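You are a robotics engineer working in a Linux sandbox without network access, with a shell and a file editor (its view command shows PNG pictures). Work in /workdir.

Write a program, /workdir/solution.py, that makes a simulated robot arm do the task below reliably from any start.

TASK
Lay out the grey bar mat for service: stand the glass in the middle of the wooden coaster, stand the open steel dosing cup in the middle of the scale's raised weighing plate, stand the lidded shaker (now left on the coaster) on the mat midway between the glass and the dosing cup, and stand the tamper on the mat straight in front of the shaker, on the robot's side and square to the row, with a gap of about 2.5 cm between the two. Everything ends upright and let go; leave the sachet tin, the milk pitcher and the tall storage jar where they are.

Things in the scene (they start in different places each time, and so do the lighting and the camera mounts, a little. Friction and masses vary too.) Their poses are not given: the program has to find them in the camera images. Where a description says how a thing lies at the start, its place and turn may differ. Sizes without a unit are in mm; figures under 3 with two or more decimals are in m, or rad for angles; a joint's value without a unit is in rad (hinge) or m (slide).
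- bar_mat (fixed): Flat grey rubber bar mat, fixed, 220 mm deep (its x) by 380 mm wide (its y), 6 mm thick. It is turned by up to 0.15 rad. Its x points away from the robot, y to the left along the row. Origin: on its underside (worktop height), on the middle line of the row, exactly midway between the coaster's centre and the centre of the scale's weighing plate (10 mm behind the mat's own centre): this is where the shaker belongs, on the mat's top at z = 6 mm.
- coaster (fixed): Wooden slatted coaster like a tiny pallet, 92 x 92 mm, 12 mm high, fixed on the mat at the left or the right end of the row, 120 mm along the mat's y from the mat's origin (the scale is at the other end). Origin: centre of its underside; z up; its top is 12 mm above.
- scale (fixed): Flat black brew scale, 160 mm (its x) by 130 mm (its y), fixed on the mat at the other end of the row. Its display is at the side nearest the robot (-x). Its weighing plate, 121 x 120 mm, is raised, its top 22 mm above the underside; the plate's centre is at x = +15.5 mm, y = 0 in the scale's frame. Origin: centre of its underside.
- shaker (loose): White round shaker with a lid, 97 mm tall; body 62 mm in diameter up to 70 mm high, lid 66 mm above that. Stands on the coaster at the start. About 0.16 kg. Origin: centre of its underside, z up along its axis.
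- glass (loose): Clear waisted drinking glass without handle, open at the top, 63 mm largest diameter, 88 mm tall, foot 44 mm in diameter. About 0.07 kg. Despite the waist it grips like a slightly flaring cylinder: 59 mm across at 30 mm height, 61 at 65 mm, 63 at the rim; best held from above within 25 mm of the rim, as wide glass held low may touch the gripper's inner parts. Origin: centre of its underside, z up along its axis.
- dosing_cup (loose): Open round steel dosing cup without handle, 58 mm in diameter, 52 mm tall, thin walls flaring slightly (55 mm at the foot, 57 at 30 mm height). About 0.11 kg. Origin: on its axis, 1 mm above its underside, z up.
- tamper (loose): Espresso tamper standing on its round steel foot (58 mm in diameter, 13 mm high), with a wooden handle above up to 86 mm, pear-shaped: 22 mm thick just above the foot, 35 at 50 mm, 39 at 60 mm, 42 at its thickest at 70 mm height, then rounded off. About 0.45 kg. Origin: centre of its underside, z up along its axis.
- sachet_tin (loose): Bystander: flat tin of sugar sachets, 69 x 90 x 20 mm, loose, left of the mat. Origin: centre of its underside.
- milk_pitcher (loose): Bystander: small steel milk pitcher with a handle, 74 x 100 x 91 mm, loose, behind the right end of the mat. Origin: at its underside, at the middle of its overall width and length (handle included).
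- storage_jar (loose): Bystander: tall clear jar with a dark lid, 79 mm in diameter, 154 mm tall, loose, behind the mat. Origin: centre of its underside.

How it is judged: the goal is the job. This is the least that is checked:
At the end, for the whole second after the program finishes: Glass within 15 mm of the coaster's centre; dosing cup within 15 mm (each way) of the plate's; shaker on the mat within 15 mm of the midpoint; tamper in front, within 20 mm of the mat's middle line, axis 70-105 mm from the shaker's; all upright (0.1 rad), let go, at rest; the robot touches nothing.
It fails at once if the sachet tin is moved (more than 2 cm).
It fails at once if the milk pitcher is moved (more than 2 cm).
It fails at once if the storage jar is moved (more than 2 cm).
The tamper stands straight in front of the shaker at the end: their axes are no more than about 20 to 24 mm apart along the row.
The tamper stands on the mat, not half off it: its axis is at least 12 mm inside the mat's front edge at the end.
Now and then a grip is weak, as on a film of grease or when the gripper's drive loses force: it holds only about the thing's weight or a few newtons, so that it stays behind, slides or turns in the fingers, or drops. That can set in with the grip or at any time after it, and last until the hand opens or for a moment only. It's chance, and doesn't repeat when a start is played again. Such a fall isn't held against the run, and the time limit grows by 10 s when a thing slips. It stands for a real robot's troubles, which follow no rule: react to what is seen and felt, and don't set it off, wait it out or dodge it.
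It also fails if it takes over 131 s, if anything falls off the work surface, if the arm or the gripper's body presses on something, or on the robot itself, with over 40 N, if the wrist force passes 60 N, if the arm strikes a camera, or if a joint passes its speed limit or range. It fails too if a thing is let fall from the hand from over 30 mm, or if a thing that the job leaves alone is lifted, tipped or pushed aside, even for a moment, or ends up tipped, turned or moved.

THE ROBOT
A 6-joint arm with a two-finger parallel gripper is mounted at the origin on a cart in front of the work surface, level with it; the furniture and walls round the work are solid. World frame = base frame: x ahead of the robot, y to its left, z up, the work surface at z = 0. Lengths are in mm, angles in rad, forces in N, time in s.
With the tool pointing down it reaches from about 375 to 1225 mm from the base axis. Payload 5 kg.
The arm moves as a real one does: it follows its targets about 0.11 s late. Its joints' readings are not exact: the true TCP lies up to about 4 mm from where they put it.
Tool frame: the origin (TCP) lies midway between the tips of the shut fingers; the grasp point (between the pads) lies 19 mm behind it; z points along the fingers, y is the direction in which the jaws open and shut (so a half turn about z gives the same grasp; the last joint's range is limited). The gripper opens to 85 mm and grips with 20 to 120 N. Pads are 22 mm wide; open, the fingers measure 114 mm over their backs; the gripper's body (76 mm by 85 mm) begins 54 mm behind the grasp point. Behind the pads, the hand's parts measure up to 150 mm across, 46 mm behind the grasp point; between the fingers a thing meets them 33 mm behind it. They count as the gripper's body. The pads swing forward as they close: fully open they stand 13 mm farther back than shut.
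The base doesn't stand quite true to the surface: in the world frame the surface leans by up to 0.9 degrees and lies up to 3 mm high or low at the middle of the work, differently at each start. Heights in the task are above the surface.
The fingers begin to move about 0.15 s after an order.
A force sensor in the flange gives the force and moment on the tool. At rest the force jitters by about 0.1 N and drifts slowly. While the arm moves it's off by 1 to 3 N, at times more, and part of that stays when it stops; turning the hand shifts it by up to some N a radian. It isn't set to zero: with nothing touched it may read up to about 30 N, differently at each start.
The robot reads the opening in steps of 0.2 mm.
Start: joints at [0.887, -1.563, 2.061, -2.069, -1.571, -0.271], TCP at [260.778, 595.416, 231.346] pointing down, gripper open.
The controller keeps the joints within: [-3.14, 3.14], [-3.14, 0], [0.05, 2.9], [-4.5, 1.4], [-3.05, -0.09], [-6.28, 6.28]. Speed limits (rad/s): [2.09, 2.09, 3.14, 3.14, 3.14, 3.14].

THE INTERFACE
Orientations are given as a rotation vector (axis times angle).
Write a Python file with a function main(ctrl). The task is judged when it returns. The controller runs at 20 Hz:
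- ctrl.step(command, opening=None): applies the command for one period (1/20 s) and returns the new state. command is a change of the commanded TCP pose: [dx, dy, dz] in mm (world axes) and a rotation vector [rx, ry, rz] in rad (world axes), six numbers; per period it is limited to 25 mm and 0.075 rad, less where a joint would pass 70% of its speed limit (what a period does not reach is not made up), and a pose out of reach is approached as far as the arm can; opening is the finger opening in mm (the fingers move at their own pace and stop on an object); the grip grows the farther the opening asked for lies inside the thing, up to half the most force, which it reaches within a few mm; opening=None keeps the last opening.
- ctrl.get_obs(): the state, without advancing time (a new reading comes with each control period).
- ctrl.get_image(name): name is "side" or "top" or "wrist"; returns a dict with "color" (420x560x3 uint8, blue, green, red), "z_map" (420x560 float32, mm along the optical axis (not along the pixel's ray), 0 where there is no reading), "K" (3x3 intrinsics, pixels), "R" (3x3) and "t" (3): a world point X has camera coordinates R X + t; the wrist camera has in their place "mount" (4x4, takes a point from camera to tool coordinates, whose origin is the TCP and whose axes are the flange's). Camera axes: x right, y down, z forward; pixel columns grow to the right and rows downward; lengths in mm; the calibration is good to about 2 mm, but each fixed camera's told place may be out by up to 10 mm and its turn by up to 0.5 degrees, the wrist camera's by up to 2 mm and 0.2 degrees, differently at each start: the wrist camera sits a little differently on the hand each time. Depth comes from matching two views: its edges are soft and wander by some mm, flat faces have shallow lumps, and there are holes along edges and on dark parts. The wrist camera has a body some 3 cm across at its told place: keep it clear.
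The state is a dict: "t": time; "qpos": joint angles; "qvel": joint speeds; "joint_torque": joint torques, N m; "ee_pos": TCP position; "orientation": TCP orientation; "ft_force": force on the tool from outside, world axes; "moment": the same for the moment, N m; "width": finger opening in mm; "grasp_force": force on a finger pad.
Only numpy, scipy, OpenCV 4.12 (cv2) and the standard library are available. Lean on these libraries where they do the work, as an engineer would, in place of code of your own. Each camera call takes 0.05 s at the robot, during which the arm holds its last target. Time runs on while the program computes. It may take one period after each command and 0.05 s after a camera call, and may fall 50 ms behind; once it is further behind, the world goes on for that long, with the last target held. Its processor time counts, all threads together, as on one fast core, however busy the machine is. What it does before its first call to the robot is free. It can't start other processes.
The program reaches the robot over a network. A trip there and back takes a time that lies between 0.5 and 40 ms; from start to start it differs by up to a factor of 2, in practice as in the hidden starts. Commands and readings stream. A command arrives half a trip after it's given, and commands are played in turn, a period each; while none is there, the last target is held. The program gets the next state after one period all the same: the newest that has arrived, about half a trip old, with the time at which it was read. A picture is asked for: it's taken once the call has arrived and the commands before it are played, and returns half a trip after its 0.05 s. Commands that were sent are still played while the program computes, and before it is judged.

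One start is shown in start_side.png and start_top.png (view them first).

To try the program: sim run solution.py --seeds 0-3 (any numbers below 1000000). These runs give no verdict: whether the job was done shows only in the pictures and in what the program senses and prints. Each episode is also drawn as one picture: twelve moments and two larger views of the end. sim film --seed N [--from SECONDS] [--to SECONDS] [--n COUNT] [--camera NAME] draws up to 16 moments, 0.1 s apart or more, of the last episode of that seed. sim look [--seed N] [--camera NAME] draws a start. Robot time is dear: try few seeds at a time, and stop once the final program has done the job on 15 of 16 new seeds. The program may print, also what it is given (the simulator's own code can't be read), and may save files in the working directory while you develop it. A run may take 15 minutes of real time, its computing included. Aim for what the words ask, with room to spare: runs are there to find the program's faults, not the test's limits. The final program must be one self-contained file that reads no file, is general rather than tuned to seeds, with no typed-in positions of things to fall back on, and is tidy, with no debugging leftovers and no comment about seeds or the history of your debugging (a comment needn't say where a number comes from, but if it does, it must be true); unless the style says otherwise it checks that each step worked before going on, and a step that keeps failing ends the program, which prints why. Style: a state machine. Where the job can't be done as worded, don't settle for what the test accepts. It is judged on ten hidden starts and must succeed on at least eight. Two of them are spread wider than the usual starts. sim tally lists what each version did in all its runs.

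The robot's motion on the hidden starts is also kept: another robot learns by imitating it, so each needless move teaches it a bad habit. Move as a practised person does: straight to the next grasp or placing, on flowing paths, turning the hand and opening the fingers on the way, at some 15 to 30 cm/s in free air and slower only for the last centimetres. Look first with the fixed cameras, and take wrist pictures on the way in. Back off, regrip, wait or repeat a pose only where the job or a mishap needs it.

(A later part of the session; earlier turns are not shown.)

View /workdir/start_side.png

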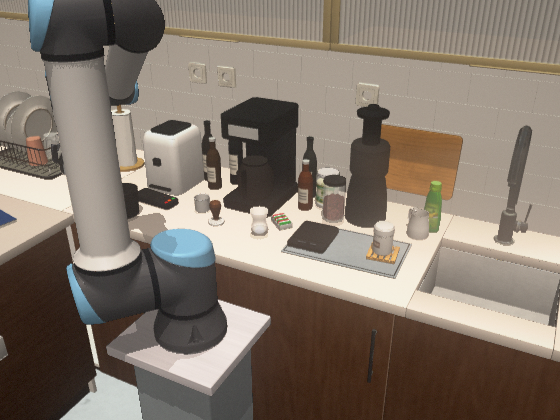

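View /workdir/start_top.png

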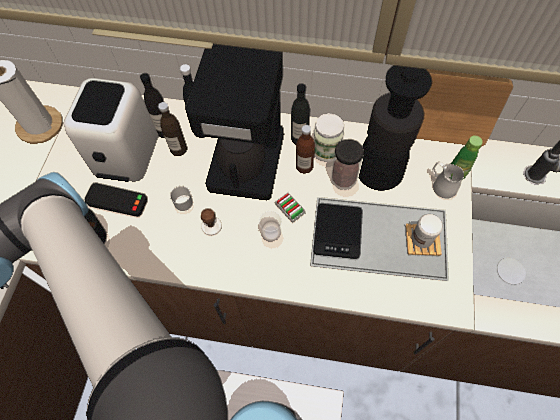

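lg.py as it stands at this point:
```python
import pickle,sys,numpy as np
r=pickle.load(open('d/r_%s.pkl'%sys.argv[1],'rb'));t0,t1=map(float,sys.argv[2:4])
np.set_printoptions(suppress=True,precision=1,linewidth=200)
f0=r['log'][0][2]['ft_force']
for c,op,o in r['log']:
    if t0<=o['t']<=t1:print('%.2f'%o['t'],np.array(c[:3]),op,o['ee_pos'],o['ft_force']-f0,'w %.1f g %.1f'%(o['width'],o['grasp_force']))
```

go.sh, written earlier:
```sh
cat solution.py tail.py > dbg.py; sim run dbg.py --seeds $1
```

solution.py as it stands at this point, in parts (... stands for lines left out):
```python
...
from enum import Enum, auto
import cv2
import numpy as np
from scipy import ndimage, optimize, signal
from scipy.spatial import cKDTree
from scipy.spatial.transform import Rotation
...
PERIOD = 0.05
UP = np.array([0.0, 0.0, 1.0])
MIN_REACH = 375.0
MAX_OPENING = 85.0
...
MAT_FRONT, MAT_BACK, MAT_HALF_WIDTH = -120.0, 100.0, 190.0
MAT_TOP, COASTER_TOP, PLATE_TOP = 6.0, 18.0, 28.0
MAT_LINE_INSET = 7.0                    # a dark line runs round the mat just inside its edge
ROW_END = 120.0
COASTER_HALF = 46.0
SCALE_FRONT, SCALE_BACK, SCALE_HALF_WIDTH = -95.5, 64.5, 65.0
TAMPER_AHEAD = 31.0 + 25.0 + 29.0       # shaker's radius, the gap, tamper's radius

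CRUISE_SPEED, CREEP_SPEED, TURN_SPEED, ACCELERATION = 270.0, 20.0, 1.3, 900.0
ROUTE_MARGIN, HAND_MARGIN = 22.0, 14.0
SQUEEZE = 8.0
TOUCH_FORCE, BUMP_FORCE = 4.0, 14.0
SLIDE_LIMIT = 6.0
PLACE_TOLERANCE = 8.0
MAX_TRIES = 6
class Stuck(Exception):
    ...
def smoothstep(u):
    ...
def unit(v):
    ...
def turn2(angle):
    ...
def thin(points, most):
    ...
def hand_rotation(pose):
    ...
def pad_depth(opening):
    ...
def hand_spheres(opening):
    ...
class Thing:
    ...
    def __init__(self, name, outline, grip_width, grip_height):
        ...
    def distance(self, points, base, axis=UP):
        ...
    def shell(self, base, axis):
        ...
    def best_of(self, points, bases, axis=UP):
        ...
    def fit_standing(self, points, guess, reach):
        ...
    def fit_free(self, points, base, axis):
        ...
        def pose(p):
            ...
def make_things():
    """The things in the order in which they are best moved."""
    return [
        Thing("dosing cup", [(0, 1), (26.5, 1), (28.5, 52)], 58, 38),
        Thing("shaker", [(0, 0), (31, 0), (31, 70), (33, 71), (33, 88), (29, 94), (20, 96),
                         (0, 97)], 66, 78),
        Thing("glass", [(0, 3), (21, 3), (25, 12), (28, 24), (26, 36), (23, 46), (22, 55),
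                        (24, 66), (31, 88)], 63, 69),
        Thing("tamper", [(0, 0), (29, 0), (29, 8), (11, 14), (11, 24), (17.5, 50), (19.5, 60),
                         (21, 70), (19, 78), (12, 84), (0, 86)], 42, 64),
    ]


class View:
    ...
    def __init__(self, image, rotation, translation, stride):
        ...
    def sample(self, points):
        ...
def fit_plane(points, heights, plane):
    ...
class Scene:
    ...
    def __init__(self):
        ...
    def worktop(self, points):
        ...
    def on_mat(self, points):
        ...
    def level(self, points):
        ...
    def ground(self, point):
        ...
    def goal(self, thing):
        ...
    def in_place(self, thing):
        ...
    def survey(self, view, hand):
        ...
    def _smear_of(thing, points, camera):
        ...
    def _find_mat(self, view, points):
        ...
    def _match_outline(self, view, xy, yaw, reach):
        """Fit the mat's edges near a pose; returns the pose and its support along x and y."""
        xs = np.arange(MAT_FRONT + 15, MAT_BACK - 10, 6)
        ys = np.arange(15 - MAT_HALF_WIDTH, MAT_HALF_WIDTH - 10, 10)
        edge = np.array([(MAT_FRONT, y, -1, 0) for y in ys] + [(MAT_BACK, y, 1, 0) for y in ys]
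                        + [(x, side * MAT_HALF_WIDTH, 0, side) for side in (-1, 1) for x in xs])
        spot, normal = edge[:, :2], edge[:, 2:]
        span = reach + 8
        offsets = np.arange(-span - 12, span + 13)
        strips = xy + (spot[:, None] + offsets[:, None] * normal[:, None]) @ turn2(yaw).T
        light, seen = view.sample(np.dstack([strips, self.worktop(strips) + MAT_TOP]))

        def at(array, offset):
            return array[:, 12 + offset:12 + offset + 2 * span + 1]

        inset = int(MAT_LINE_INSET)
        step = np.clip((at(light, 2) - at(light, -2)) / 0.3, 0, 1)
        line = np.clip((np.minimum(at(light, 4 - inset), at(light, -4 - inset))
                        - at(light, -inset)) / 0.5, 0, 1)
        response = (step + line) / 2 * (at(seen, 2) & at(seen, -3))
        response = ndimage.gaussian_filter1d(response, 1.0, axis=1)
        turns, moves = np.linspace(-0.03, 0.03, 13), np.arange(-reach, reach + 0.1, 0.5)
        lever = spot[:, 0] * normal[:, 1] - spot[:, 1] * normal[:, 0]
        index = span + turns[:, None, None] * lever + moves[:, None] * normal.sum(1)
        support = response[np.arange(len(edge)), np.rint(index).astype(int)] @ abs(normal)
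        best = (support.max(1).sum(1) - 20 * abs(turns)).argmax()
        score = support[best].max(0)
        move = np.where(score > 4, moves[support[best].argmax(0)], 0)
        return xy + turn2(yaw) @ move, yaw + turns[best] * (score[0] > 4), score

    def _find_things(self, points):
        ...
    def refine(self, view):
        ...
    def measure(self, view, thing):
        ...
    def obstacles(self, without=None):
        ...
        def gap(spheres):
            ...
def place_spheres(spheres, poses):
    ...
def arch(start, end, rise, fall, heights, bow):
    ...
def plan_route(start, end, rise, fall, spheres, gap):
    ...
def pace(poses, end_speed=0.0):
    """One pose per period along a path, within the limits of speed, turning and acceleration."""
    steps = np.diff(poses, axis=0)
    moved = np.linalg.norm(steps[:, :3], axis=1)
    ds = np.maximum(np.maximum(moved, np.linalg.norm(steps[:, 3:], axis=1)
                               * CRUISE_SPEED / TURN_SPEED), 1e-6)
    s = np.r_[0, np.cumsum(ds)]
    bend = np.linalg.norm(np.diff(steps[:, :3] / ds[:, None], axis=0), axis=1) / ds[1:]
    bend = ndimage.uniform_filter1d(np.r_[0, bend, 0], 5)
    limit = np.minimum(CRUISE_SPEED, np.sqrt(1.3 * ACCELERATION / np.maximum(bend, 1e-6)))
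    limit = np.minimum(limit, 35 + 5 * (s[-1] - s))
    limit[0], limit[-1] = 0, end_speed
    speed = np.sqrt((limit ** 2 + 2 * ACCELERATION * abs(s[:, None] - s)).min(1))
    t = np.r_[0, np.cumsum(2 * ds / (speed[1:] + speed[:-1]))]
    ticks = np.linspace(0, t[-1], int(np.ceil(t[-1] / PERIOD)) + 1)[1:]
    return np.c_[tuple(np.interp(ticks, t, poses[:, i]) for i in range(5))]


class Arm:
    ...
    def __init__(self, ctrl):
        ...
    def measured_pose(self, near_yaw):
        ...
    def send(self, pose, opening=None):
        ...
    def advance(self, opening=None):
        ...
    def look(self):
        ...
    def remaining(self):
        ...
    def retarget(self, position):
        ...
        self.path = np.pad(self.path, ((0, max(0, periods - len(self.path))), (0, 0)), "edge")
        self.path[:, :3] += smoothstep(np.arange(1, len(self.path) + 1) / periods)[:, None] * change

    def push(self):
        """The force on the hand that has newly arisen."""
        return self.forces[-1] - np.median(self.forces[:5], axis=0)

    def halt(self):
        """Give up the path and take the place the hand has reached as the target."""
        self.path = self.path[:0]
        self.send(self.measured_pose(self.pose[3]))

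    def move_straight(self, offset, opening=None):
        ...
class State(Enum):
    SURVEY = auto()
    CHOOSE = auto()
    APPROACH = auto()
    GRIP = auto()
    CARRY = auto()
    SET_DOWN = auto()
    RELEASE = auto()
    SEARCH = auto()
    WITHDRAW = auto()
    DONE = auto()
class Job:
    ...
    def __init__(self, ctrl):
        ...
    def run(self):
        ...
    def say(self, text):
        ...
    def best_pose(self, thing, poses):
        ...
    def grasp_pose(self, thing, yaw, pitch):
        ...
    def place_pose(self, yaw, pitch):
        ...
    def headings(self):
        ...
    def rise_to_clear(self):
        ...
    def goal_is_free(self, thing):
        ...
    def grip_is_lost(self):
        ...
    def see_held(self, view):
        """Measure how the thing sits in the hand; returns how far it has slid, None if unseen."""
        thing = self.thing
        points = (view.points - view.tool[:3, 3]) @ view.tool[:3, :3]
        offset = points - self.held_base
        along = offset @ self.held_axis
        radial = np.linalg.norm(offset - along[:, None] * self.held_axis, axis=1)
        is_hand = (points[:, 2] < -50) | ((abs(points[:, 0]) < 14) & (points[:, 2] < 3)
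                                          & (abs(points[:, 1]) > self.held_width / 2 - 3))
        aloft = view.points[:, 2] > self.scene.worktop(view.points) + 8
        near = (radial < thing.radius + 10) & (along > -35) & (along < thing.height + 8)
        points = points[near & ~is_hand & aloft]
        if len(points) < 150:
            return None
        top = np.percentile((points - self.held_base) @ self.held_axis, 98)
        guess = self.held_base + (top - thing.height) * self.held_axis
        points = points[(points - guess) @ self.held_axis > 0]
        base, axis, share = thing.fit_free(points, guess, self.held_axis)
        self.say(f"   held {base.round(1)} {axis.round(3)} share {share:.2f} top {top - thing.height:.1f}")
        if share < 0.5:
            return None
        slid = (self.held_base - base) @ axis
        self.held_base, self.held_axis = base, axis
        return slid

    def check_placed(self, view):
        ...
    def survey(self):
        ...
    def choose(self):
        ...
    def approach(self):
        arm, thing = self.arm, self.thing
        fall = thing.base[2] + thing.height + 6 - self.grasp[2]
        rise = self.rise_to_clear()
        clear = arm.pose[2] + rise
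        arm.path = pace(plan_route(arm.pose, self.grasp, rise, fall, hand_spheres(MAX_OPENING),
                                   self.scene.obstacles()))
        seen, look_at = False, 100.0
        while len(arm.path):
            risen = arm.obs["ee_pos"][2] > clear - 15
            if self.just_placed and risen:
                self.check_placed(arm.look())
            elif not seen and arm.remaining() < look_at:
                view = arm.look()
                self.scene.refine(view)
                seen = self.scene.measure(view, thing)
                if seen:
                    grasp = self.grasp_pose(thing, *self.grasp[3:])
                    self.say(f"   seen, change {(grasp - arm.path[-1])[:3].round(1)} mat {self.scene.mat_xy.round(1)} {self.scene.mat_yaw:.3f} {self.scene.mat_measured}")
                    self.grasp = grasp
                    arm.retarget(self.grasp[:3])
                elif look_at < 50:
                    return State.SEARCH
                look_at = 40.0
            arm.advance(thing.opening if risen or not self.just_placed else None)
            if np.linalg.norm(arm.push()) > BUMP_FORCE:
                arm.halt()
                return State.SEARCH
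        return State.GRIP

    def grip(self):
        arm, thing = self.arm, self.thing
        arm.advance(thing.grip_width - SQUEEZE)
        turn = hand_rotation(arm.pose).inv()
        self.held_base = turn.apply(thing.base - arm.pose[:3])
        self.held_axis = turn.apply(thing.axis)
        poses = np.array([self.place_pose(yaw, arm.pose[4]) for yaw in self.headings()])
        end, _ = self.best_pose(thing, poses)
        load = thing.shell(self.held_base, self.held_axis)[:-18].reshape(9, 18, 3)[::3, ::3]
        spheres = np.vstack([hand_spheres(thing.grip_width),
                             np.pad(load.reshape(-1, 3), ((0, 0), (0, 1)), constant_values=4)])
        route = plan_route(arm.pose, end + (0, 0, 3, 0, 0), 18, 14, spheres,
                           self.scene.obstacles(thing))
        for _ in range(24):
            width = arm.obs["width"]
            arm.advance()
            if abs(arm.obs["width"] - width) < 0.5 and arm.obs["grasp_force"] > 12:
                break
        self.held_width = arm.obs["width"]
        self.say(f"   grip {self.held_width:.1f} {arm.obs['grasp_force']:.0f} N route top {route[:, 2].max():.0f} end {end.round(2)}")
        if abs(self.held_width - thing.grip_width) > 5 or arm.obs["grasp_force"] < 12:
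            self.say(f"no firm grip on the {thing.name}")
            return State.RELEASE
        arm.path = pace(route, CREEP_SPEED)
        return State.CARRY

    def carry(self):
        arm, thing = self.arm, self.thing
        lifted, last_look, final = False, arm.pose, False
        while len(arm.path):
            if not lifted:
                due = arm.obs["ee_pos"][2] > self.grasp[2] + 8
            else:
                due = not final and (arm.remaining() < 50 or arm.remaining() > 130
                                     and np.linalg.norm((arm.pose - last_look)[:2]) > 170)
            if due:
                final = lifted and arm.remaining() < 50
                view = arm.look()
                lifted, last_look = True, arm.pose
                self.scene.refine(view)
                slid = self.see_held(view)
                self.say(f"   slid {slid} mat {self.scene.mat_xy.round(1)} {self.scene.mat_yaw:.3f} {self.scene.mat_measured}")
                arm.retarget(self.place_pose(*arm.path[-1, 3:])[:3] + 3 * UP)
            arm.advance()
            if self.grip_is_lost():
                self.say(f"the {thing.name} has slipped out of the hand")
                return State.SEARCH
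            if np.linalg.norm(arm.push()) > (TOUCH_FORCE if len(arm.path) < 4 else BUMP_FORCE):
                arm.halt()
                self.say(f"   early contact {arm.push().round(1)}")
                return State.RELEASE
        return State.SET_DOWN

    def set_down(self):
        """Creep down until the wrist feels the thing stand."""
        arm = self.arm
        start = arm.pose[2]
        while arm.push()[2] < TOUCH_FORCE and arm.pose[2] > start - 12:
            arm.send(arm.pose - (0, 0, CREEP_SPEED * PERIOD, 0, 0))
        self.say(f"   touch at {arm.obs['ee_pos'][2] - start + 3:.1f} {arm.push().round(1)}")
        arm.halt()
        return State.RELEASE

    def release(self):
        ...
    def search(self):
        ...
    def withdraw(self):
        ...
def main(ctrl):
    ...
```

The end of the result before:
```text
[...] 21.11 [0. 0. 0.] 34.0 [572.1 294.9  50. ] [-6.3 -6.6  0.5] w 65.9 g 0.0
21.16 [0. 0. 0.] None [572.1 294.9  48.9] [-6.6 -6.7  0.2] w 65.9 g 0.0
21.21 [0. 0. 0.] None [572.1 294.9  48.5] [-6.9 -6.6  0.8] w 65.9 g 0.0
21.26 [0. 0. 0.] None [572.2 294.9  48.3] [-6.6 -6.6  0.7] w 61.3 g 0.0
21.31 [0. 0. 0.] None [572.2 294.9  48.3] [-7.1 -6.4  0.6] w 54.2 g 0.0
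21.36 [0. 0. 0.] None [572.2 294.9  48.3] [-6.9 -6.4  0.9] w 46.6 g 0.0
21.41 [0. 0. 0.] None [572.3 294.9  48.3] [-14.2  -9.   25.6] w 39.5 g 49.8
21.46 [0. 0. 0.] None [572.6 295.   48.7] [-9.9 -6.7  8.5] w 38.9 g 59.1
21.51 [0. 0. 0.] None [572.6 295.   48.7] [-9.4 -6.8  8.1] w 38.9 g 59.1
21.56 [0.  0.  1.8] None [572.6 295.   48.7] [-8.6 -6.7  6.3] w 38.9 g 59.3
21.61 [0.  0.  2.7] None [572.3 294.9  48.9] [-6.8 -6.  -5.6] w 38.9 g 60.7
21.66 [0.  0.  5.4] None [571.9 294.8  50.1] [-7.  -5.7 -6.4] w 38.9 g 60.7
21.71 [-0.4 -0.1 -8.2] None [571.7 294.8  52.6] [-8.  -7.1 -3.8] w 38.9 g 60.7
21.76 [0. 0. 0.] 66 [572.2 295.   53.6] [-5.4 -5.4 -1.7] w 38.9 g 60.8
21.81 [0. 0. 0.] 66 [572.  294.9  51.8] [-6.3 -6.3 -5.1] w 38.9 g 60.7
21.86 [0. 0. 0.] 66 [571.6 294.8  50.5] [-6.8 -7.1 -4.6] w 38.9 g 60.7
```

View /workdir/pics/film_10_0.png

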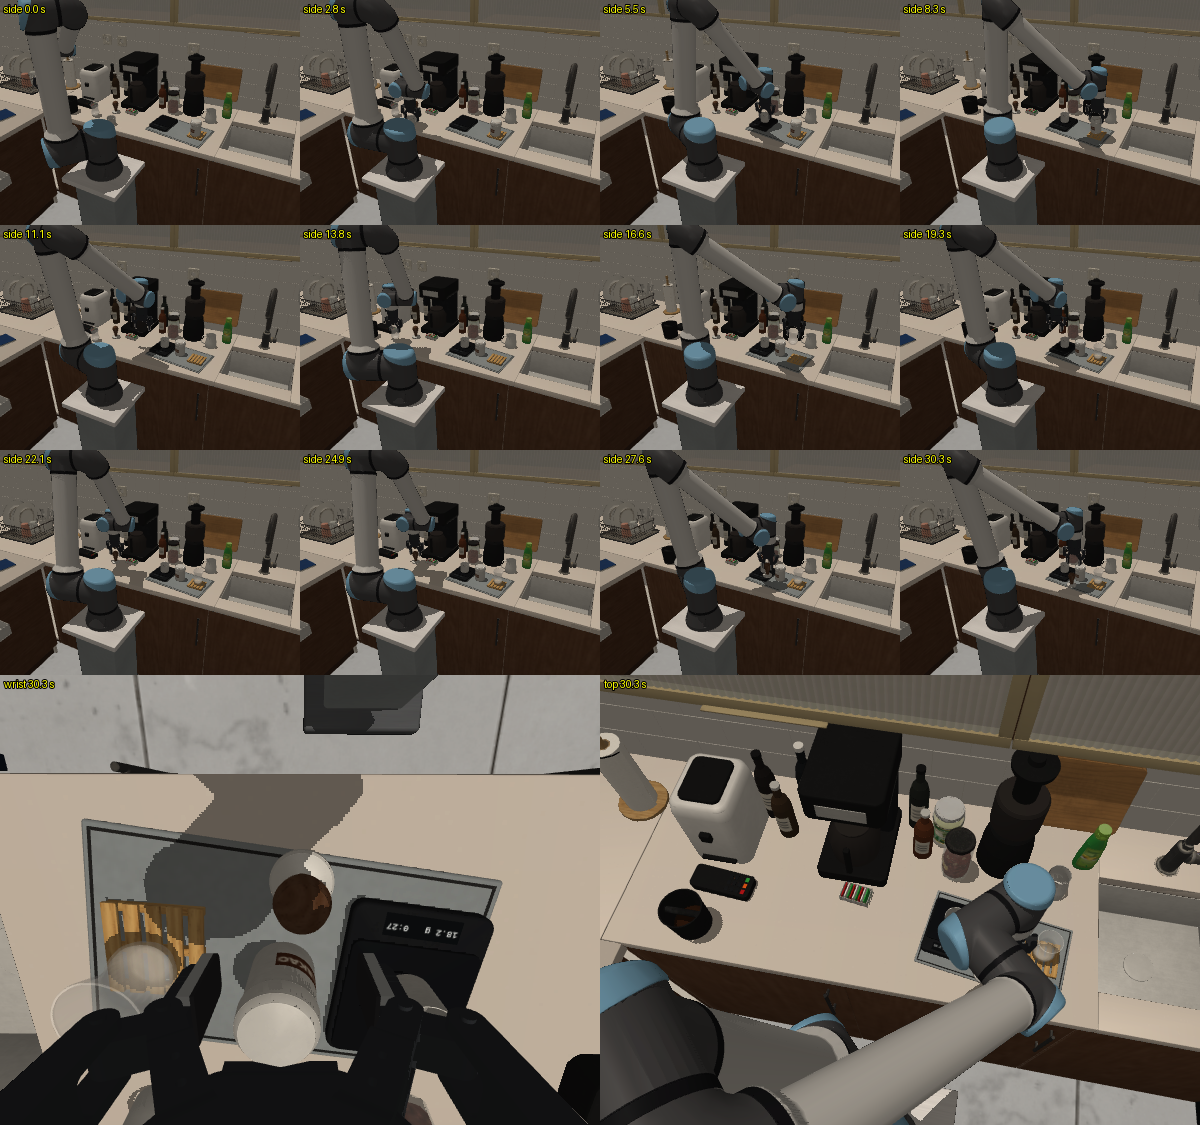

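```bash
cd /workdir; python3 lg.py 47480 26.9 28.6
```

```text
26.90 [ -2.7 -13.3   0.4] None [483.4  33.2 110. ] [-7.3 -6.1 -5. ] w 38.9 g 60.8
26.95 [ -2.6 -13.3   0.3] None [480.6  19.9 110.5] [-7.4 -6.2 -4.5] w 38.9 g 60.8
27.00 [ -2.4 -13.4   0.3] None [477.9   6.7 110.8] [-8.2 -6.7 -3.6] w 38.9 g 60.8
27.05 [ -2.3 -13.4   0.2] None [475.3  -6.6 111.1] [-7.2 -7.1 -4.5] w 38.9 g 60.8
27.10 [ -2.1 -13.4   0.2] None [472.8 -20.  111.4] [-5.1 -6.1 -4.6] w 38.9 g 60.8
27.15 [ -2.  -13.5   0.1] None [470.5 -33.3 111.6] [-6.2 -7.2 -4.4] w 38.9 g 60.8
27.20 [ -1.9 -13.5   0.1] None [468.3 -46.7 111.8] [-8.  -6.7 -4. ] w 38.9 g 60.8
27.25 [ -1.7 -13.5   0. ] None [466.3 -60.2 111.9] [-6.9 -7.1 -5.6] w 38.9 g 60.8
27.30 [ -1.6 -13.5   0. ] None [464.4 -73.6 112. ] [-6.3 -6.7 -6.1] w 38.9 g 60.8
27.35 [ -1.4 -13.5  -0. ] None [462.7 -87.1 112. ] [-7.  -5.7 -5. ] w 38.9 g 60.8
27.40 [ -1.3 -13.5  -0.3] None [ 461.1 -100.6  112. ] [-6.8 -6.1 -3.9] w 38.9 g 60.8
27.45 [ -1.3 -13.4  -1.1] None [ 459.6 -114.1  111.9] [-6.5 -6.  -3.4] w 38.9 g 60.8
27.50 [ -1.3 -13.3  -2.1] None [ 458.3 -127.5  111.5] [-6.6 -5.1 -2.6] w 38.9 g 60.8
27.55 [ -1.8 -18.6  -6.3] None [ 457.  -141.   110.4] [-6.4 -4.1 -4.3] w 38.9 g 60.8
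27.67 [ -1.2 -14.2 -10. ] None [ 454.1 -169.8  104.1] [-7.5 -6.5 -3.2] w 38.9 g 60.9
27.72 [-0.2 -5.7 -9. ] None [ 453.4 -178.   100.1] [-7.1 -5.4 -2.6] w 38.9 g 60.9
27.77 [-0.1 -2.6 -8.2] None [ 452.9 -186.7   93.4] [-7.1 -8.  -2.6] w 38.9 g 60.8
27.82 [-0.1 -0.7 -6.2] None [ 452.4 -193.    85.5] [-6.2 -8.  -4.6] w 38.9 g 60.8
27.87 [-0.  -0.1 -4.9] None [ 452.  -196.5   77.8] [-6.9 -8.9 -5.1] w 38.9 g 60.8
27.92 [ 0.   0.  -3.8] None [ 451.7 -198.2   71.2] [-6.3 -8.2 -5.6] w 38.9 g 60.8
27.97 [-0.1  1.3 10.7] None [ 451.5 -198.8   66. ] [-6.4 -8.5 -8.2] w 38.9 g 60.8
28.02 [0. 0. 0.] 66 [ 451.  -198.2   65.3] [-7.2 -5.8 -7.2] w 38.9 g 60.9
28.07 [0. 0. 0.] 66 [ 451.1 -198.    67.9] [-6.2 -6.5 -3.4] w 38.9 g 60.9
28.12 [0. 0. 0.] 66 [ 451.5 -198.1   69.7] [-6.9 -6.4 -3.6] w 38.9 g 60.9
28.17 [0. 0. 0.] 66 [ 451.6 -198.1   70.6] [-6.5 -6.1  0.2] w 43.5 g 0.0
28.22 [0. 0. 0.] 66 [ 451.7 -198.2   71. ] [-7.2 -6.4 -0.2] w 50.8 g 0.0
28.27 [0. 0. 2.] None [ 451.7 -198.2   71.2] [-7.1 -6.6 -1. ] w 58.2 g 0.0
28.32 [0.  0.  2.1] None [ 451.7 -198.1   71.7] [-7.1 -6.4 -0.7] w 65.0 g 0.0
28.37 [0.  0.  5.1] None [ 451.6 -198.1   73.1] [-6.8 -6.5 -0.6] w 65.9 g 0.0
28.42 [0.  0.  7.1] None [ 451.6 -198.1   75.7] [-7.6 -6.7 -1. ] w 65.9 g 0.0
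28.47 [0.  0.  9.2] None [ 451.5 -198.    80.3] [-7.1 -7.1 -1.9] w 65.9 g 0.0
28.52 [ 0.   0.  10.8] None [ 451.5 -198.    86.8] [-7.7 -8.  -2.1] w 65.9 g 0.0
28.57 [0.  0.  9.5] None [ 451.5 -198.1   95.3] [-6.5 -7.2 -1.5] w 65.9 g 0.0
```

```bash
cd /workdir; python3 - <<'E'
s=open('solution.py').read()
def rep(a,b):
    global s
    assert s.count(a)==1,(s.count(a),a)
    s=s.replace(a,b)
rep("270.0, 20.0, 1.3","270.0, 11.0, 1.3")
rep("(0, 97)], 66, 78)","(0, 97)], 66, 82)")
rep("35 + 5 * (s[-1] - s))","max(end_speed, 40 * (end_speed == 0)) + 6 * (s[-1] - s))")
rep("""        response = (step + line) / 2 * (at(seen, 2) & at(seen, -3))
""","""        response = (step + line) / 2 * (at(seen, 2) & at(seen, -3))
        camera = -view.R.T @ view.t
        response *= np.linalg.norm(strips[:, span] - camera[:2], axis=1)[:, None] < camera[2]
""")
rep("""    def halt(self):""","""    def tare(self):
        self.forces = [self.forces[-1]] * len(self.forces)

    def halt(self):""")
rep("""        seen, look_at = False, 100.0
""","""        seen, look_at = False, 100.0
        arm.tare()
""")
rep("""            if np.linalg.norm(arm.push()) > (TOUCH_FORCE if len(arm.path) < 4 else BUMP_FORCE):""",
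"""            if not lifted:
                arm.tare()
            if np.linalg.norm(arm.push()) > BUMP_FORCE or len(arm.path) < 5 and arm.push()[2] > 7:""")
rep("end + (0, 0, 3, 0, 0)","end + (0, 0, 2, 0, 0)");rep("[:3] + 3 * UP","[:3] + 2 * UP");rep("start + 3:","start + 2:")
rep("""        self.say(f"   touch at {arm.obs['ee_pos'][2] - start + 2:.1f} {arm.push().round(1)}")
        arm.halt()""","""        self.say(f"   touch at {arm.obs['ee_pos'][2] - start + 2:.1f} {arm.push().round(1)}")
        arm.halt()""")
rep("""        self.say(f"   held {base.round(1)} {axis.round(3)} share {share:.2f} top {top - thing.height:.1f}")
""","")
rep("""self.say(f"   slid {slid} mat {self.scene.mat_xy.round(1)} {self.scene.mat_yaw:.3f} {self.scene.mat_measured}")""",
"""self.say(f"   slid {slid and round(slid, 1)} {self.held_base.round(1)} {self.held_axis.round(2)} g {arm.obs['grasp_force']:.0f} mat {self.scene.mat_xy.round(1)} {self.scene.mat_yaw:.3f} {self.scene.mat_measured*1}")""")
open('solution.py','w').write(s)
E
sh go.sh 1-6
```

```text
seed 1: ran (25.27 s, 0.25 s of it while the program computed)
  peaks (forces smoothed over 0.04 s; joint_speed as a share of its limit): {'wrist_N': 19.2, 'joint_speed': 0.53}
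  printed:
      0.0 s     choose dosing cup [463.76  88.92  14.     3.14   0.  ] room 28
      2.3 s     seen, change [  4.1 -13.5   4.9] mat [ 501.  -240.7] -0.105 [False False]
      3.5 s     grip 56.2 62 N route top 86 end [ 488.41 -360.05   48.87    3.14    0.  ]
      3.9 s     slid 1.9 [-2.1 -2.1 15.9] [-0.  0. -1.] g 64 mat [ 501.  -240.7] -0.105 [0 0]
      4.6 s     slid 0.2 [-2.1 -2.4 16.1] [-0.    0.01 -1.  ] g 64 mat [ 507.  -241.4] -0.110 [1 0]
      5.4 s     slid -0.1 [-2.1 -2.1 16. ] [-0. -0. -1.] g 64 mat [ 507.5 -241.4] -0.105 [1 0]
      6.3 s     touch at -0.1 [0.1 2.1 7.5]
      6.6 s     choose shaker [ 520.85 -114.53   76.28    3.14    0.  ] room 28
      7.1 s  the dosing cup stands 0.7 mm from its place
      7.7 s     seen, change [ 2.8 -1.   0.7] mat [ 506.7 -243.9] -0.105 [ True  True]
      8.9 s     grip 61.7 63 N route top 115 end [ 506.7  -243.86   65.94    3.14    0.  ]
      9.2 s     slid 1.0 [ 0.2 -1.9 57.1] [-0.01 -0.   -1.  ] g 65 mat [ 507.6 -244.5] -0.105 [1 1]
      9.7 s     slid 0.1 [ 0.3 -2.  57.1] [-0.02  0.   -1.  ] g 65 mat [ 507.4 -241.9] -0.110 [1 1]
     10.7 s     touch at -1.6 [-1.1  2.2 11.4]
     10.9 s     choose glass [403.85 184.47  46.27   3.14   0.  ] room 28
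     11.5 s  the shaker stands 1.6 mm from its place
     12.8 s     seen, change [ 2.  -2.2  1.5] mat [ 507.  -240.9] -0.110 [ True  True]
     14.0 s     grip 59.9 63 N route top 104 end [ 520.19 -121.59   66.4     3.14    0.  ]
     14.4 s     slid 0.0 [ 1.7 -0.7 43.8] [-0.02 -0.01 -1.  ] g 65 mat [ 507.  -240.9] -0.110 [1 1]
     15.2 s     slid -0.2 [ 1.8 -0.9 43.6] [-0.02 -0.01 -1.  ] g 65 mat [ 507.9 -242. ] -0.110 [1 1]
     15.5 s     slid 0.1 [ 1.7 -1.1 43.8] [-0.02 -0.01 -1.  ] g 65 mat [ 507.1 -244.4] -0.110 [1 1]
     16.4 s     touch at 0.3 [-1.1  2.  15.1]
     16.7 s     choose tamper [548.85 281.47  43.51   3.14   0.  ] room 28
     17.2 s  the glass stands 2.4 mm from its place
     18.4 s     seen, change [ 1.1 -6.1  1.5] mat [ 507.7 -239.4] -0.110 [ True  True]
     19.7 s     grip 38.9 59 N route top 95 end [ 423.19 -230.1    54.83    3.14    0.  ]
     20.0 s     slid 0.2 [-0.6 -2.  43. ] [ 0.01  0.   -1.  ] g 61 mat [ 507.7 -239.4] -0.110 [1 1]
     20.8 s     slid -0.0 [-0.6 -2.5 43. ] [ 0.01  0.01 -1.  ] g 61 mat [ 507.4 -241.9] -0.110 [1 1]
     21.6 s     slid -0.1 [-0.6 -2.6 42.9] [ 0.01  0.01 -1.  ] g 61 mat [ 506.9 -241.9] -0.110 [1 1]
     21.9 s     slid 0.1 [-0.5 -2.2 43. ] [ 0.    0.01 -1.  ] g 61 mat [ 506.1 -244.3] -0.110 [1 1]
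     22.8 s     touch at -0.2 [-0.9  3.  12.6]
     23.9 s  the tamper stands 0.6 mm from its place
     23.9 s  the mat is laid out
    rec 35126
seed 2: ran (27.42 s, 0.62 s of it while the program computed)
  peaks (forces smoothed over 0.04 s; joint_speed as a share of its limit): {'wrist_N': 20.66, 'joint_speed': 0.55}
  printed:
      0.0 s     choose dosing cup [562.24 319.37  14.     3.14   0.  ] room 28
      1.9 s     seen, change [-5.5 -4.3  3.2] mat [ 512.1 -271.7] -0.125 [False False]
      3.1 s     grip 56.4 63 N route top 78 end [ 527.03 -152.6    40.47    3.14    0.  ]
      3.5 s     slid 0.6 [-0.4  0.5 14.6] [ 0.01 -0.02 -1.  ] g 64 mat [ 512.1 -271.7] -0.125 [0 0]
      4.2 s     slid -0.1 [-0.4  0.4 14.5] [ 0.01 -0.01 -1.  ] g 64 mat [ 512.1 -271.7] -0.125 [0 0]
      5.2 s     slid 0.0 [-0.5  0.4 14.5] [ 0.01 -0.01 -1.  ] g 64 mat [ 515. -272.] -0.125 [1 0]
      6.0 s     touch at 0.5 [0.1 1.1 4.1]
      6.3 s     choose shaker [ 493.77 -393.9    70.09    3.14    0.  ] room 28
      6.7 s  the dosing cup stands 0.7 mm from its place
      7.3 s     seen, change [ 1.4 -0.2 -0.2] mat [ 513.9 -272.9] -0.125 [ True  True]
      8.5 s     grip 62.2 63 N route top 108 end [ 513.92 -272.91   58.87    3.14    0.  ]
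      8.9 s     slid 1.1 [ 0.3  0.4 57.2] [-0.01 -0.   -1.  ] g 66 mat [ 513.6 -271.4] -0.125 [1 1]
      9.3 s     slid 0.0 [ 0.1  0.5 57.2] [-0.   -0.01 -1.  ] g 66 mat [ 514.7 -270.5] -0.125 [1 1]
     10.1 s     touch at -0.1 [-2.1  0.4 10.1]
     10.4 s     choose glass [402.77 211.1   43.33   3.14   0.  ] room 13
     10.9 s  the shaker stands 0.1 mm from its place
     12.4 s     seen, change [2.8 0.4 1.5] mat [ 514.7 -270.5] -0.125 [ True  True]
     13.8 s     grip 60.2 63 N route top 168 end [ 499.77 -389.55   58.37    3.14    0.  ]
     14.1 s     slid -0.6 [ 0.8  1.2 43.2] [-0.01 -0.02 -1.  ] g 65 mat [ 514.7 -270.5] -0.125 [1 1]
     14.9 s     slid 0.2 [ 0.8  1.2 43.4] [-0.01 -0.02 -1.  ] g 65 mat [ 514.2 -270.4] -0.125 [1 1]
     15.7 s     slid -0.3 [ 0.8  1.2 43.1] [-0.01 -0.02 -1.  ] g 65 mat [ 515.2 -270.6] -0.125 [1 1]
     16.4 s     slid 0.2 [ 0.8  0.8 43.2] [-0.01 -0.01 -1.  ] g 65 mat [ 513.9 -272.9] -0.125 [1 1]
     17.2 s     touch at 1.8 [-1.1  2.6 13.4]
     17.5 s     choose tamper [413.77 312.1   42.75   3.14   0.  ] room 28
     18.0 s  the glass stands 1.1 mm from its place
     20.4 s     seen, change [1.3 1.6 2.2] mat [ 513.9 -272.9] -0.125 [ True  True]
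     21.6 s     grip 38.9 59 N route top 107 end [ 429.59 -262.31   45.84    3.14    0.  ]
     22.0 s     slid -0.4 [-1.5 -0.1 42.4] [ 0.02  0.   -1.  ] g 61 mat [ 513.9 -272.9] -0.125 [1 1]
     22.7 s     slid -0.0 [-1.5  0.  42.3] [ 0.03 -0.   -1.  ] g 61 mat [ 513.9 -272.9] -0.125 [1 1]
     23.5 s     slid 0.1 [-1.4  0.1 42.4] [ 0.02 -0.01 -1.  ] g 61 mat [ 514.9 -273. ] -0.125 [1 1]
     24.1 s     slid 0.0 [-1.4 -0.1 42.4] [ 0.02 -0.   -1.  ] g 61 mat [ 513.9 -272.9] -0.125 [1 1]
     24.9 s     touch at 0.5 [-2.9  3.8 19.1]
     26.0 s  the tamper stands 1.8 mm from its place
     26.0 s  the mat is laid out
    rec 42055
seed 3: ran (25.31 s, 0.69 s of it while the program computed)
  peaks (forces smoothed over 0.04 s; joint_speed as a share of its limit): {'wrist_N': 15.91, 'joint_speed': 0.57}
  printed:
      0.0 s     choose dosing cup [494.47 184.23  14.     3.14   0.  ] room 27
      2.1 s     seen, change [-0.1  4.7  0. ] mat [ 538.2 -280.8] 0.025 [False False]
      3.2 s     grip 56.2 62 N route top 79 end [ 535.18 -160.87   42.85    3.14    0.  ]
      3.6 s     slid 1.2 [-0.4 -0.3 15.2] [ 0.02 -0.   -1.  ] g 64 mat [ 538.2 -280.8] 0.025 [0 0]
      4.3 s     slid 0.1 [-0.6 -0.4 15.2] [ 0.02 -0.   -1.  ] g 64 mat [ 538.1 -277.8] 0.025 [0 1]
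      4.8 s     slid -0.1 [-0.6 -0.5 15.1] [ 0.02  0.   -1.  ] g 64 mat [ 539.2 -280.8] 0.025 [1 1]
      5.6 s     touch at -0.1 [-0.3  2.6  9.7]
      5.9 s     choose shaker [ 538.34 -398.1    73.47    3.14    0.  ] room 28
      6.4 s  the dosing cup stands 0.6 mm from its place
      7.0 s     seen, change [-3.1  1.4 -0.8] mat [ 538.7 -281.3] 0.020 [ True  True]
      8.2 s     grip 61.9 65 N route top 122 end [ 538.68 -281.34   60.56    3.14    0.  ]
      8.6 s     slid 1.8 [-0.2 -0.3 57.9] [ 0.01 -0.   -1.  ] g 66 mat [ 538.2 -281.8] 0.020 [1 1]
      9.0 s     slid -0.1 [-0.1 -0.4 57.8] [ 0.  0. -1.] g 66 mat [ 538.7 -280.8] 0.025 [1 1]
      9.9 s     touch at -0.5 [-2.2  2.1 13.8]
     10.2 s     choose glass [587.34 360.9   41.59   3.14   0.  ] room 28
     10.7 s  the shaker stands 0.6 mm from its place
     12.7 s     seen, change [ 0.1 -1.1  3.7] mat [ 538.7 -280.8] 0.025 [ True  True]
     14.2 s     grip 59.9 65 N route top 193 end [ 541.67 -400.8    62.57    3.14    0.  ]
     14.5 s     slid -1.2 [-0.   0.  42.6] [ 0. -0. -1.] g 65 mat [ 538.7 -280.8] 0.025 [1 1]
     15.3 s     slid 0.9 [ 0.3  0.4 43.5] [ 0.   -0.01 -1.  ] g 65 mat [ 538.7 -280.8] 0.025 [1 1]
     16.1 s     slid -0.5 [ 0.2  0.5 43. ] [ 0.   -0.01 -1.  ] g 65 mat [ 539.7 -281.3] 0.025 [1 1]
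     16.8 s     slid -0.2 [ 0.2  0.1 42.8] [ 0. -0. -1.] g 65 mat [ 538.7 -281.8] 0.025 [1 1]
     17.4 s     slid 0.5 [ 0.3  0.4 43.3] [ 0.   -0.01 -1.  ] g 65 mat [ 538.2 -282.3] 0.025 [1 1]
     18.3 s     touch at 1.0 [0.5 1.9 7. ]
     18.6 s     choose tamper [415.34 159.9   38.01   3.14   0.  ] room 28
     19.1 s  the glass stands 1.3 mm from its place
     21.0 s     seen, change [-2.8  0.2  2.4] mat [ 538.1 -278.8] 0.025 [ True  True]
     22.2 s     grip 38.6 59 N route top 103 end [ 453.14 -280.97   47.73    3.14    0.  ]
     22.6 s     slid 16.4 [-1.3 -1.1 59.2] [ 0.03  0.01 -1.  ] g 10 mat [ 538.1 -278.8] 0.025 [1 1]
     22.7 s  the tamper has slipped out of the hand
    stopped: search
    rec 63080
seed 4: ran (6.05 s, 0.31 s of it while the program computed)
  peaks (forces smoothed over 0.04 s; joint_speed as a share of its limit): {'wrist_N': 11.11, 'joint_speed': 0.57}
  printed:
      0.0 s     choose dosing cup [546.32 359.32  14.     3.14   0.  ] room 28
      1.8 s     seen, change [ 6.5 -3.1  3.6] mat [ 551.  -190.6] -0.130 [False False]
      3.0 s     grip 56.4 64 N route top 141 end [566.54 -71.58  47.87   3.14   0.  ]
      3.3 s     slid 12.7 [ 0.9 -0.7 26.6] [-0.    0.01 -1.  ] g 4 mat [ 551.  -190.6] -0.130 [0 0]
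      3.4 s  the dosing cup has slipped out of the hand
    stopped: search
    rec 38416
seed 5: ran (25.21 s, 0.76 s of it while the program computed)
  peaks (forces smoothed over 0.04 s; joint_speed as a share of its limit): {'wrist_N': 18.77, 'joint_speed': 0.53}
  printed:
      0.0 s     choose dosing cup [607.55 366.01  14.     3.14   0.  ] room 28
      1.9 s     seen, change [-1.4  2.4  5.1] mat [ 556.2 -149.8] -0.070 [False False]
      3.4 s     grip 56.4 64 N route top 142 end [ 547.85 -269.54   39.89    3.14    0.  ]
      3.8 s     slid 1.1 [-0.2  0.7 15. ] [ 0.01 -0.02 -1.  ] g 64 mat [ 556.2 -149.8] -0.070 [0 0]
      4.7 s     slid 0.0 [-0.1  0.7 15.1] [ 0.   -0.02 -1.  ] g 64 mat [ 556.3 -148.8] -0.070 [0 1]
      5.4 s     slid -0.2 [ 0.1  0.5 14.9] [-0.   -0.01 -1.  ] g 64 mat [ 561.3 -149.2] -0.070 [1 1]
      6.4 s     slid 0.1 [ 0.1  0.6 15. ] [-0.   -0.01 -1.  ] g 64 mat [ 560.8 -149.1] -0.070 [1 1]
      7.2 s     touch at -0.0 [-0.5  2.4 10.9]
      7.5 s     choose shaker [574.16 -23.6   72.67   3.14   0.  ] room 28
      8.1 s  the dosing cup stands 0.7 mm from its place
      8.7 s     seen, change [ 0.8 -1.6  0.8] mat [ 561.1 -151.7] -0.065 [ True  True]
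      9.9 s     grip 62.2 63 N route top 111 end [ 561.13 -151.68   60.3     3.14    0.  ]
     10.2 s     slid 1.2 [ 0.1  1.6 57.2] [-0.01 -0.02 -1.  ] g 65 mat [ 561.6 -152.7] -0.070 [1 1]
     10.7 s     slid -0.1 [ 0.3  1.2 57.2] [-0.01 -0.01 -1.  ] g 65 mat [ 561.  -153.2] -0.070 [1 1]
     11.6 s     touch at -1.2 [-2.   2.4 11.3]
     11.9 s     choose glass [508.16 292.4   45.63   3.14   0.  ] room 28
     12.4 s  the shaker stands 0.6 mm from its place
     13.8 s     seen, change [ 1.8 -1.1  1.6] mat [ 561.3 -149.7] -0.070 [ True  True]
     15.0 s     grip 60.6 64 N route top 100 end [569.66 -29.98  62.17   3.14   0.  ]
     15.4 s     slid -0.3 [ 1.3  1.5 43.5] [-0.01 -0.02 -1.  ] g 65 mat [ 561.3 -149.7] -0.070 [1 1]
     16.1 s     slid 0.2 [ 1.2  1.3 43.7] [-0.01 -0.02 -1.  ] g 65 mat [ 560.7 -150.6] -0.070 [1 1]
     16.5 s     slid -0.1 [ 1.2  1.  43.6] [-0.01 -0.01 -1.  ] g 65 mat [ 561.6 -151.7] -0.070 [1 1]
     17.3 s     touch at 0.6 [-1.4  1.9 12.2]
     17.6 s     choose tamper [432.16 244.4   44.57   3.14   0.  ] room 28
     18.1 s  the glass stands 0.9 mm from its place
     19.0 s     seen, change [ 1.3 -5.3  0.8] mat [ 560.7 -150.1] -0.070 [ True  True]
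     20.2 s     grip 38.9 59 N route top 89 end [ 475.95 -144.2    47.76    3.14    0.  ]
     20.6 s     slid 0.3 [-1.3  0.3 43. ] [ 0.02 -0.   -1.  ] g 61 mat [ 560.7 -150.1] -0.070 [1 1]
     21.4 s     slid -0.1 [-1.4  0.4 42.9] [ 0.02 -0.   -1.  ] g 61 mat [ 560.2 -150.1] -0.070 [1 1]
     22.0 s     slid 0.1 [-1.3  0.4 43. ] [ 0.02 -0.01 -1.  ] g 61 mat [ 560.6 -152.6] -0.065 [1 1]
     22.8 s     touch at -0.1 [-2.5  2.3 15.9]
     23.9 s  the tamper stands 1.3 mm from its place
     23.9 s  the mat is laid out
    rec 43163
seed 6: ran (26.38 s, 0.82 s of it while the program computed)
  peaks (forces smoothed over 0.04 s; joint_speed as a share of its limit): {'wrist_N': 17.53, 'joint_speed': 0.52}
  printed:
      0.0 s     choose dosing cup [578.4  408.56  14.     2.88   0.  ] room 15
      1.7 s     seen, change [8.1 0.1 5.7] mat [ 584.3 -218.2] -0.035 [False False]
      3.2 s     grip 56.4 64 N route top 193 end [ 580.08 -338.08   48.23    3.14    0.  ]
      3.6 s     slid -0.4 [ 2.7 -0.3 13.6] [-0.    0.01 -1.  ] g 64 mat [ 584.3 -218.2] -0.035 [0 0]
      4.4 s     slid 0.0 [ 2.7 -0.2 13.6] [ 0.  0. -1.] g 64 mat [ 584.3 -218.2] -0.035 [0 0]
      5.2 s     slid 0.0 [ 2.9 -0.4 13.6] [-0.    0.01 -1.  ] g 64 mat [ 579.7 -220.5] -0.035 [1 1]
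      5.9 s     slid -0.0 [ 2.7 -0.  13.6] [-0.  0. -1.] g 64 mat [ 579.1 -223.5] -0.040 [1 1]
      6.4 s     slid -0.0 [ 2.5 -0.2 13.6] [ 0.    0.01 -1.  ] g 64 mat [ 578.7 -220.5] -0.040 [1 1]
      7.5 s     touch at 0.5 [-2.5  2.6 13.1]
      7.8 s     choose shaker [596.5  -90.36  77.43   3.14   0.  ] room 28
      8.2 s  the dosing cup stands 0.9 mm from its place
      8.9 s     seen, change [-7.1 -2.8  1. ] mat [ 579.2 -220. ] -0.035 [ True  True]
     10.1 s     grip 61.0 62 N route top 116 end [ 579.23 -219.98   66.86    3.14    0.  ]
     10.4 s     slid 0.5 [ 1.2 -0.4 56.6] [-0.03  0.01 -1.  ] g 65 mat [ 579.7 -221. ] -0.040 [1 1]
     10.8 s     slid -0.0 [ 0.9 -0.5 56.5] [-0.02  0.01 -1.  ] g 65 mat [ 579.2 -221.5] -0.040 [1 1]
     11.8 s     touch at -0.7 [-2.3  0.3 10.1]
     12.1 s     choose glass [522.5  180.64  47.84   3.14   0.  ] room 28
     12.6 s  the shaker stands 1.3 mm from its place
     13.8 s     seen, change [-4.7  0.1  1.6] mat [ 578.9 -216.5] -0.040 [ True  True]
     15.0 s     grip 60.6 63 N route top 105 end [583.67 -96.56  67.63   3.14   0.  ]
     15.3 s     slid -0.7 [ 1.3 -1.  43.1] [-0.02  0.01 -1.  ] g 65 mat [ 578.9 -216.5] -0.040 [1 1]
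     16.3 s     slid -0.3 [ 1.  -0.9 42.8] [-0.02  0.01 -1.  ] g 65 mat [ 580.1 -223. ] -0.040 [1 1]
     17.1 s     touch at 1.1 [0.  1.6 9.9]
     17.4 s     choose tamper [474.5  377.64  47.31   3.14   0.  ] room 28
     17.9 s  the glass stands 1.5 mm from its place
     19.4 s     seen, change [-2.4  1.   2. ] mat [ 580.1 -223. ] -0.040 [ True  True]
     20.6 s     grip 38.9 59 N route top 96 end [ 495.18 -219.62   55.92    3.14    0.  ]
     21.0 s     slid -0.6 [-1.4  0.1 42.1] [ 0.01  0.   -1.  ] g 61 mat [ 580.1 -223. ] -0.040 [1 1]
     21.8 s     slid -0.0 [-1.5  0.4 42.1] [ 0.01 -0.   -1.  ] g 61 mat [ 580.1 -223. ] -0.040 [1 1]
     22.6 s     slid -0.1 [-1.7  0.3 42.1] [ 0.01 -0.   -1.  ] g 61 mat [ 579.1 -223. ] -0.040 [1 1]
     23.2 s     slid -0.1 [-1.6  0.  42. ] [ 0.01 -0.   -1.  ] g 61 mat [ 578.6 -223.5] -0.040 [1 1]
     24.0 s     touch at 0.4 [-1.1  2.9 14. ]
     25.1 s  the tamper stands 0.9 mm from its place
     25.1 s  the mat is laid out
    rec 88118
seed 1 drawn, picture: /workdir/pics/film_16_1.png
seed 2 drawn, picture: /workdir/pics/film_16_2.png
seed 3 drawn, picture: /workdir/pics/film_16_3.png
seed 4 drawn, picture: /workdir/pics/film_16_4.png
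seed 5 drawn, picture: /workdir/pics/film_16_5.png
seed 6 drawn, picture: /workdir/pics/film_16_6.png
6 run
```

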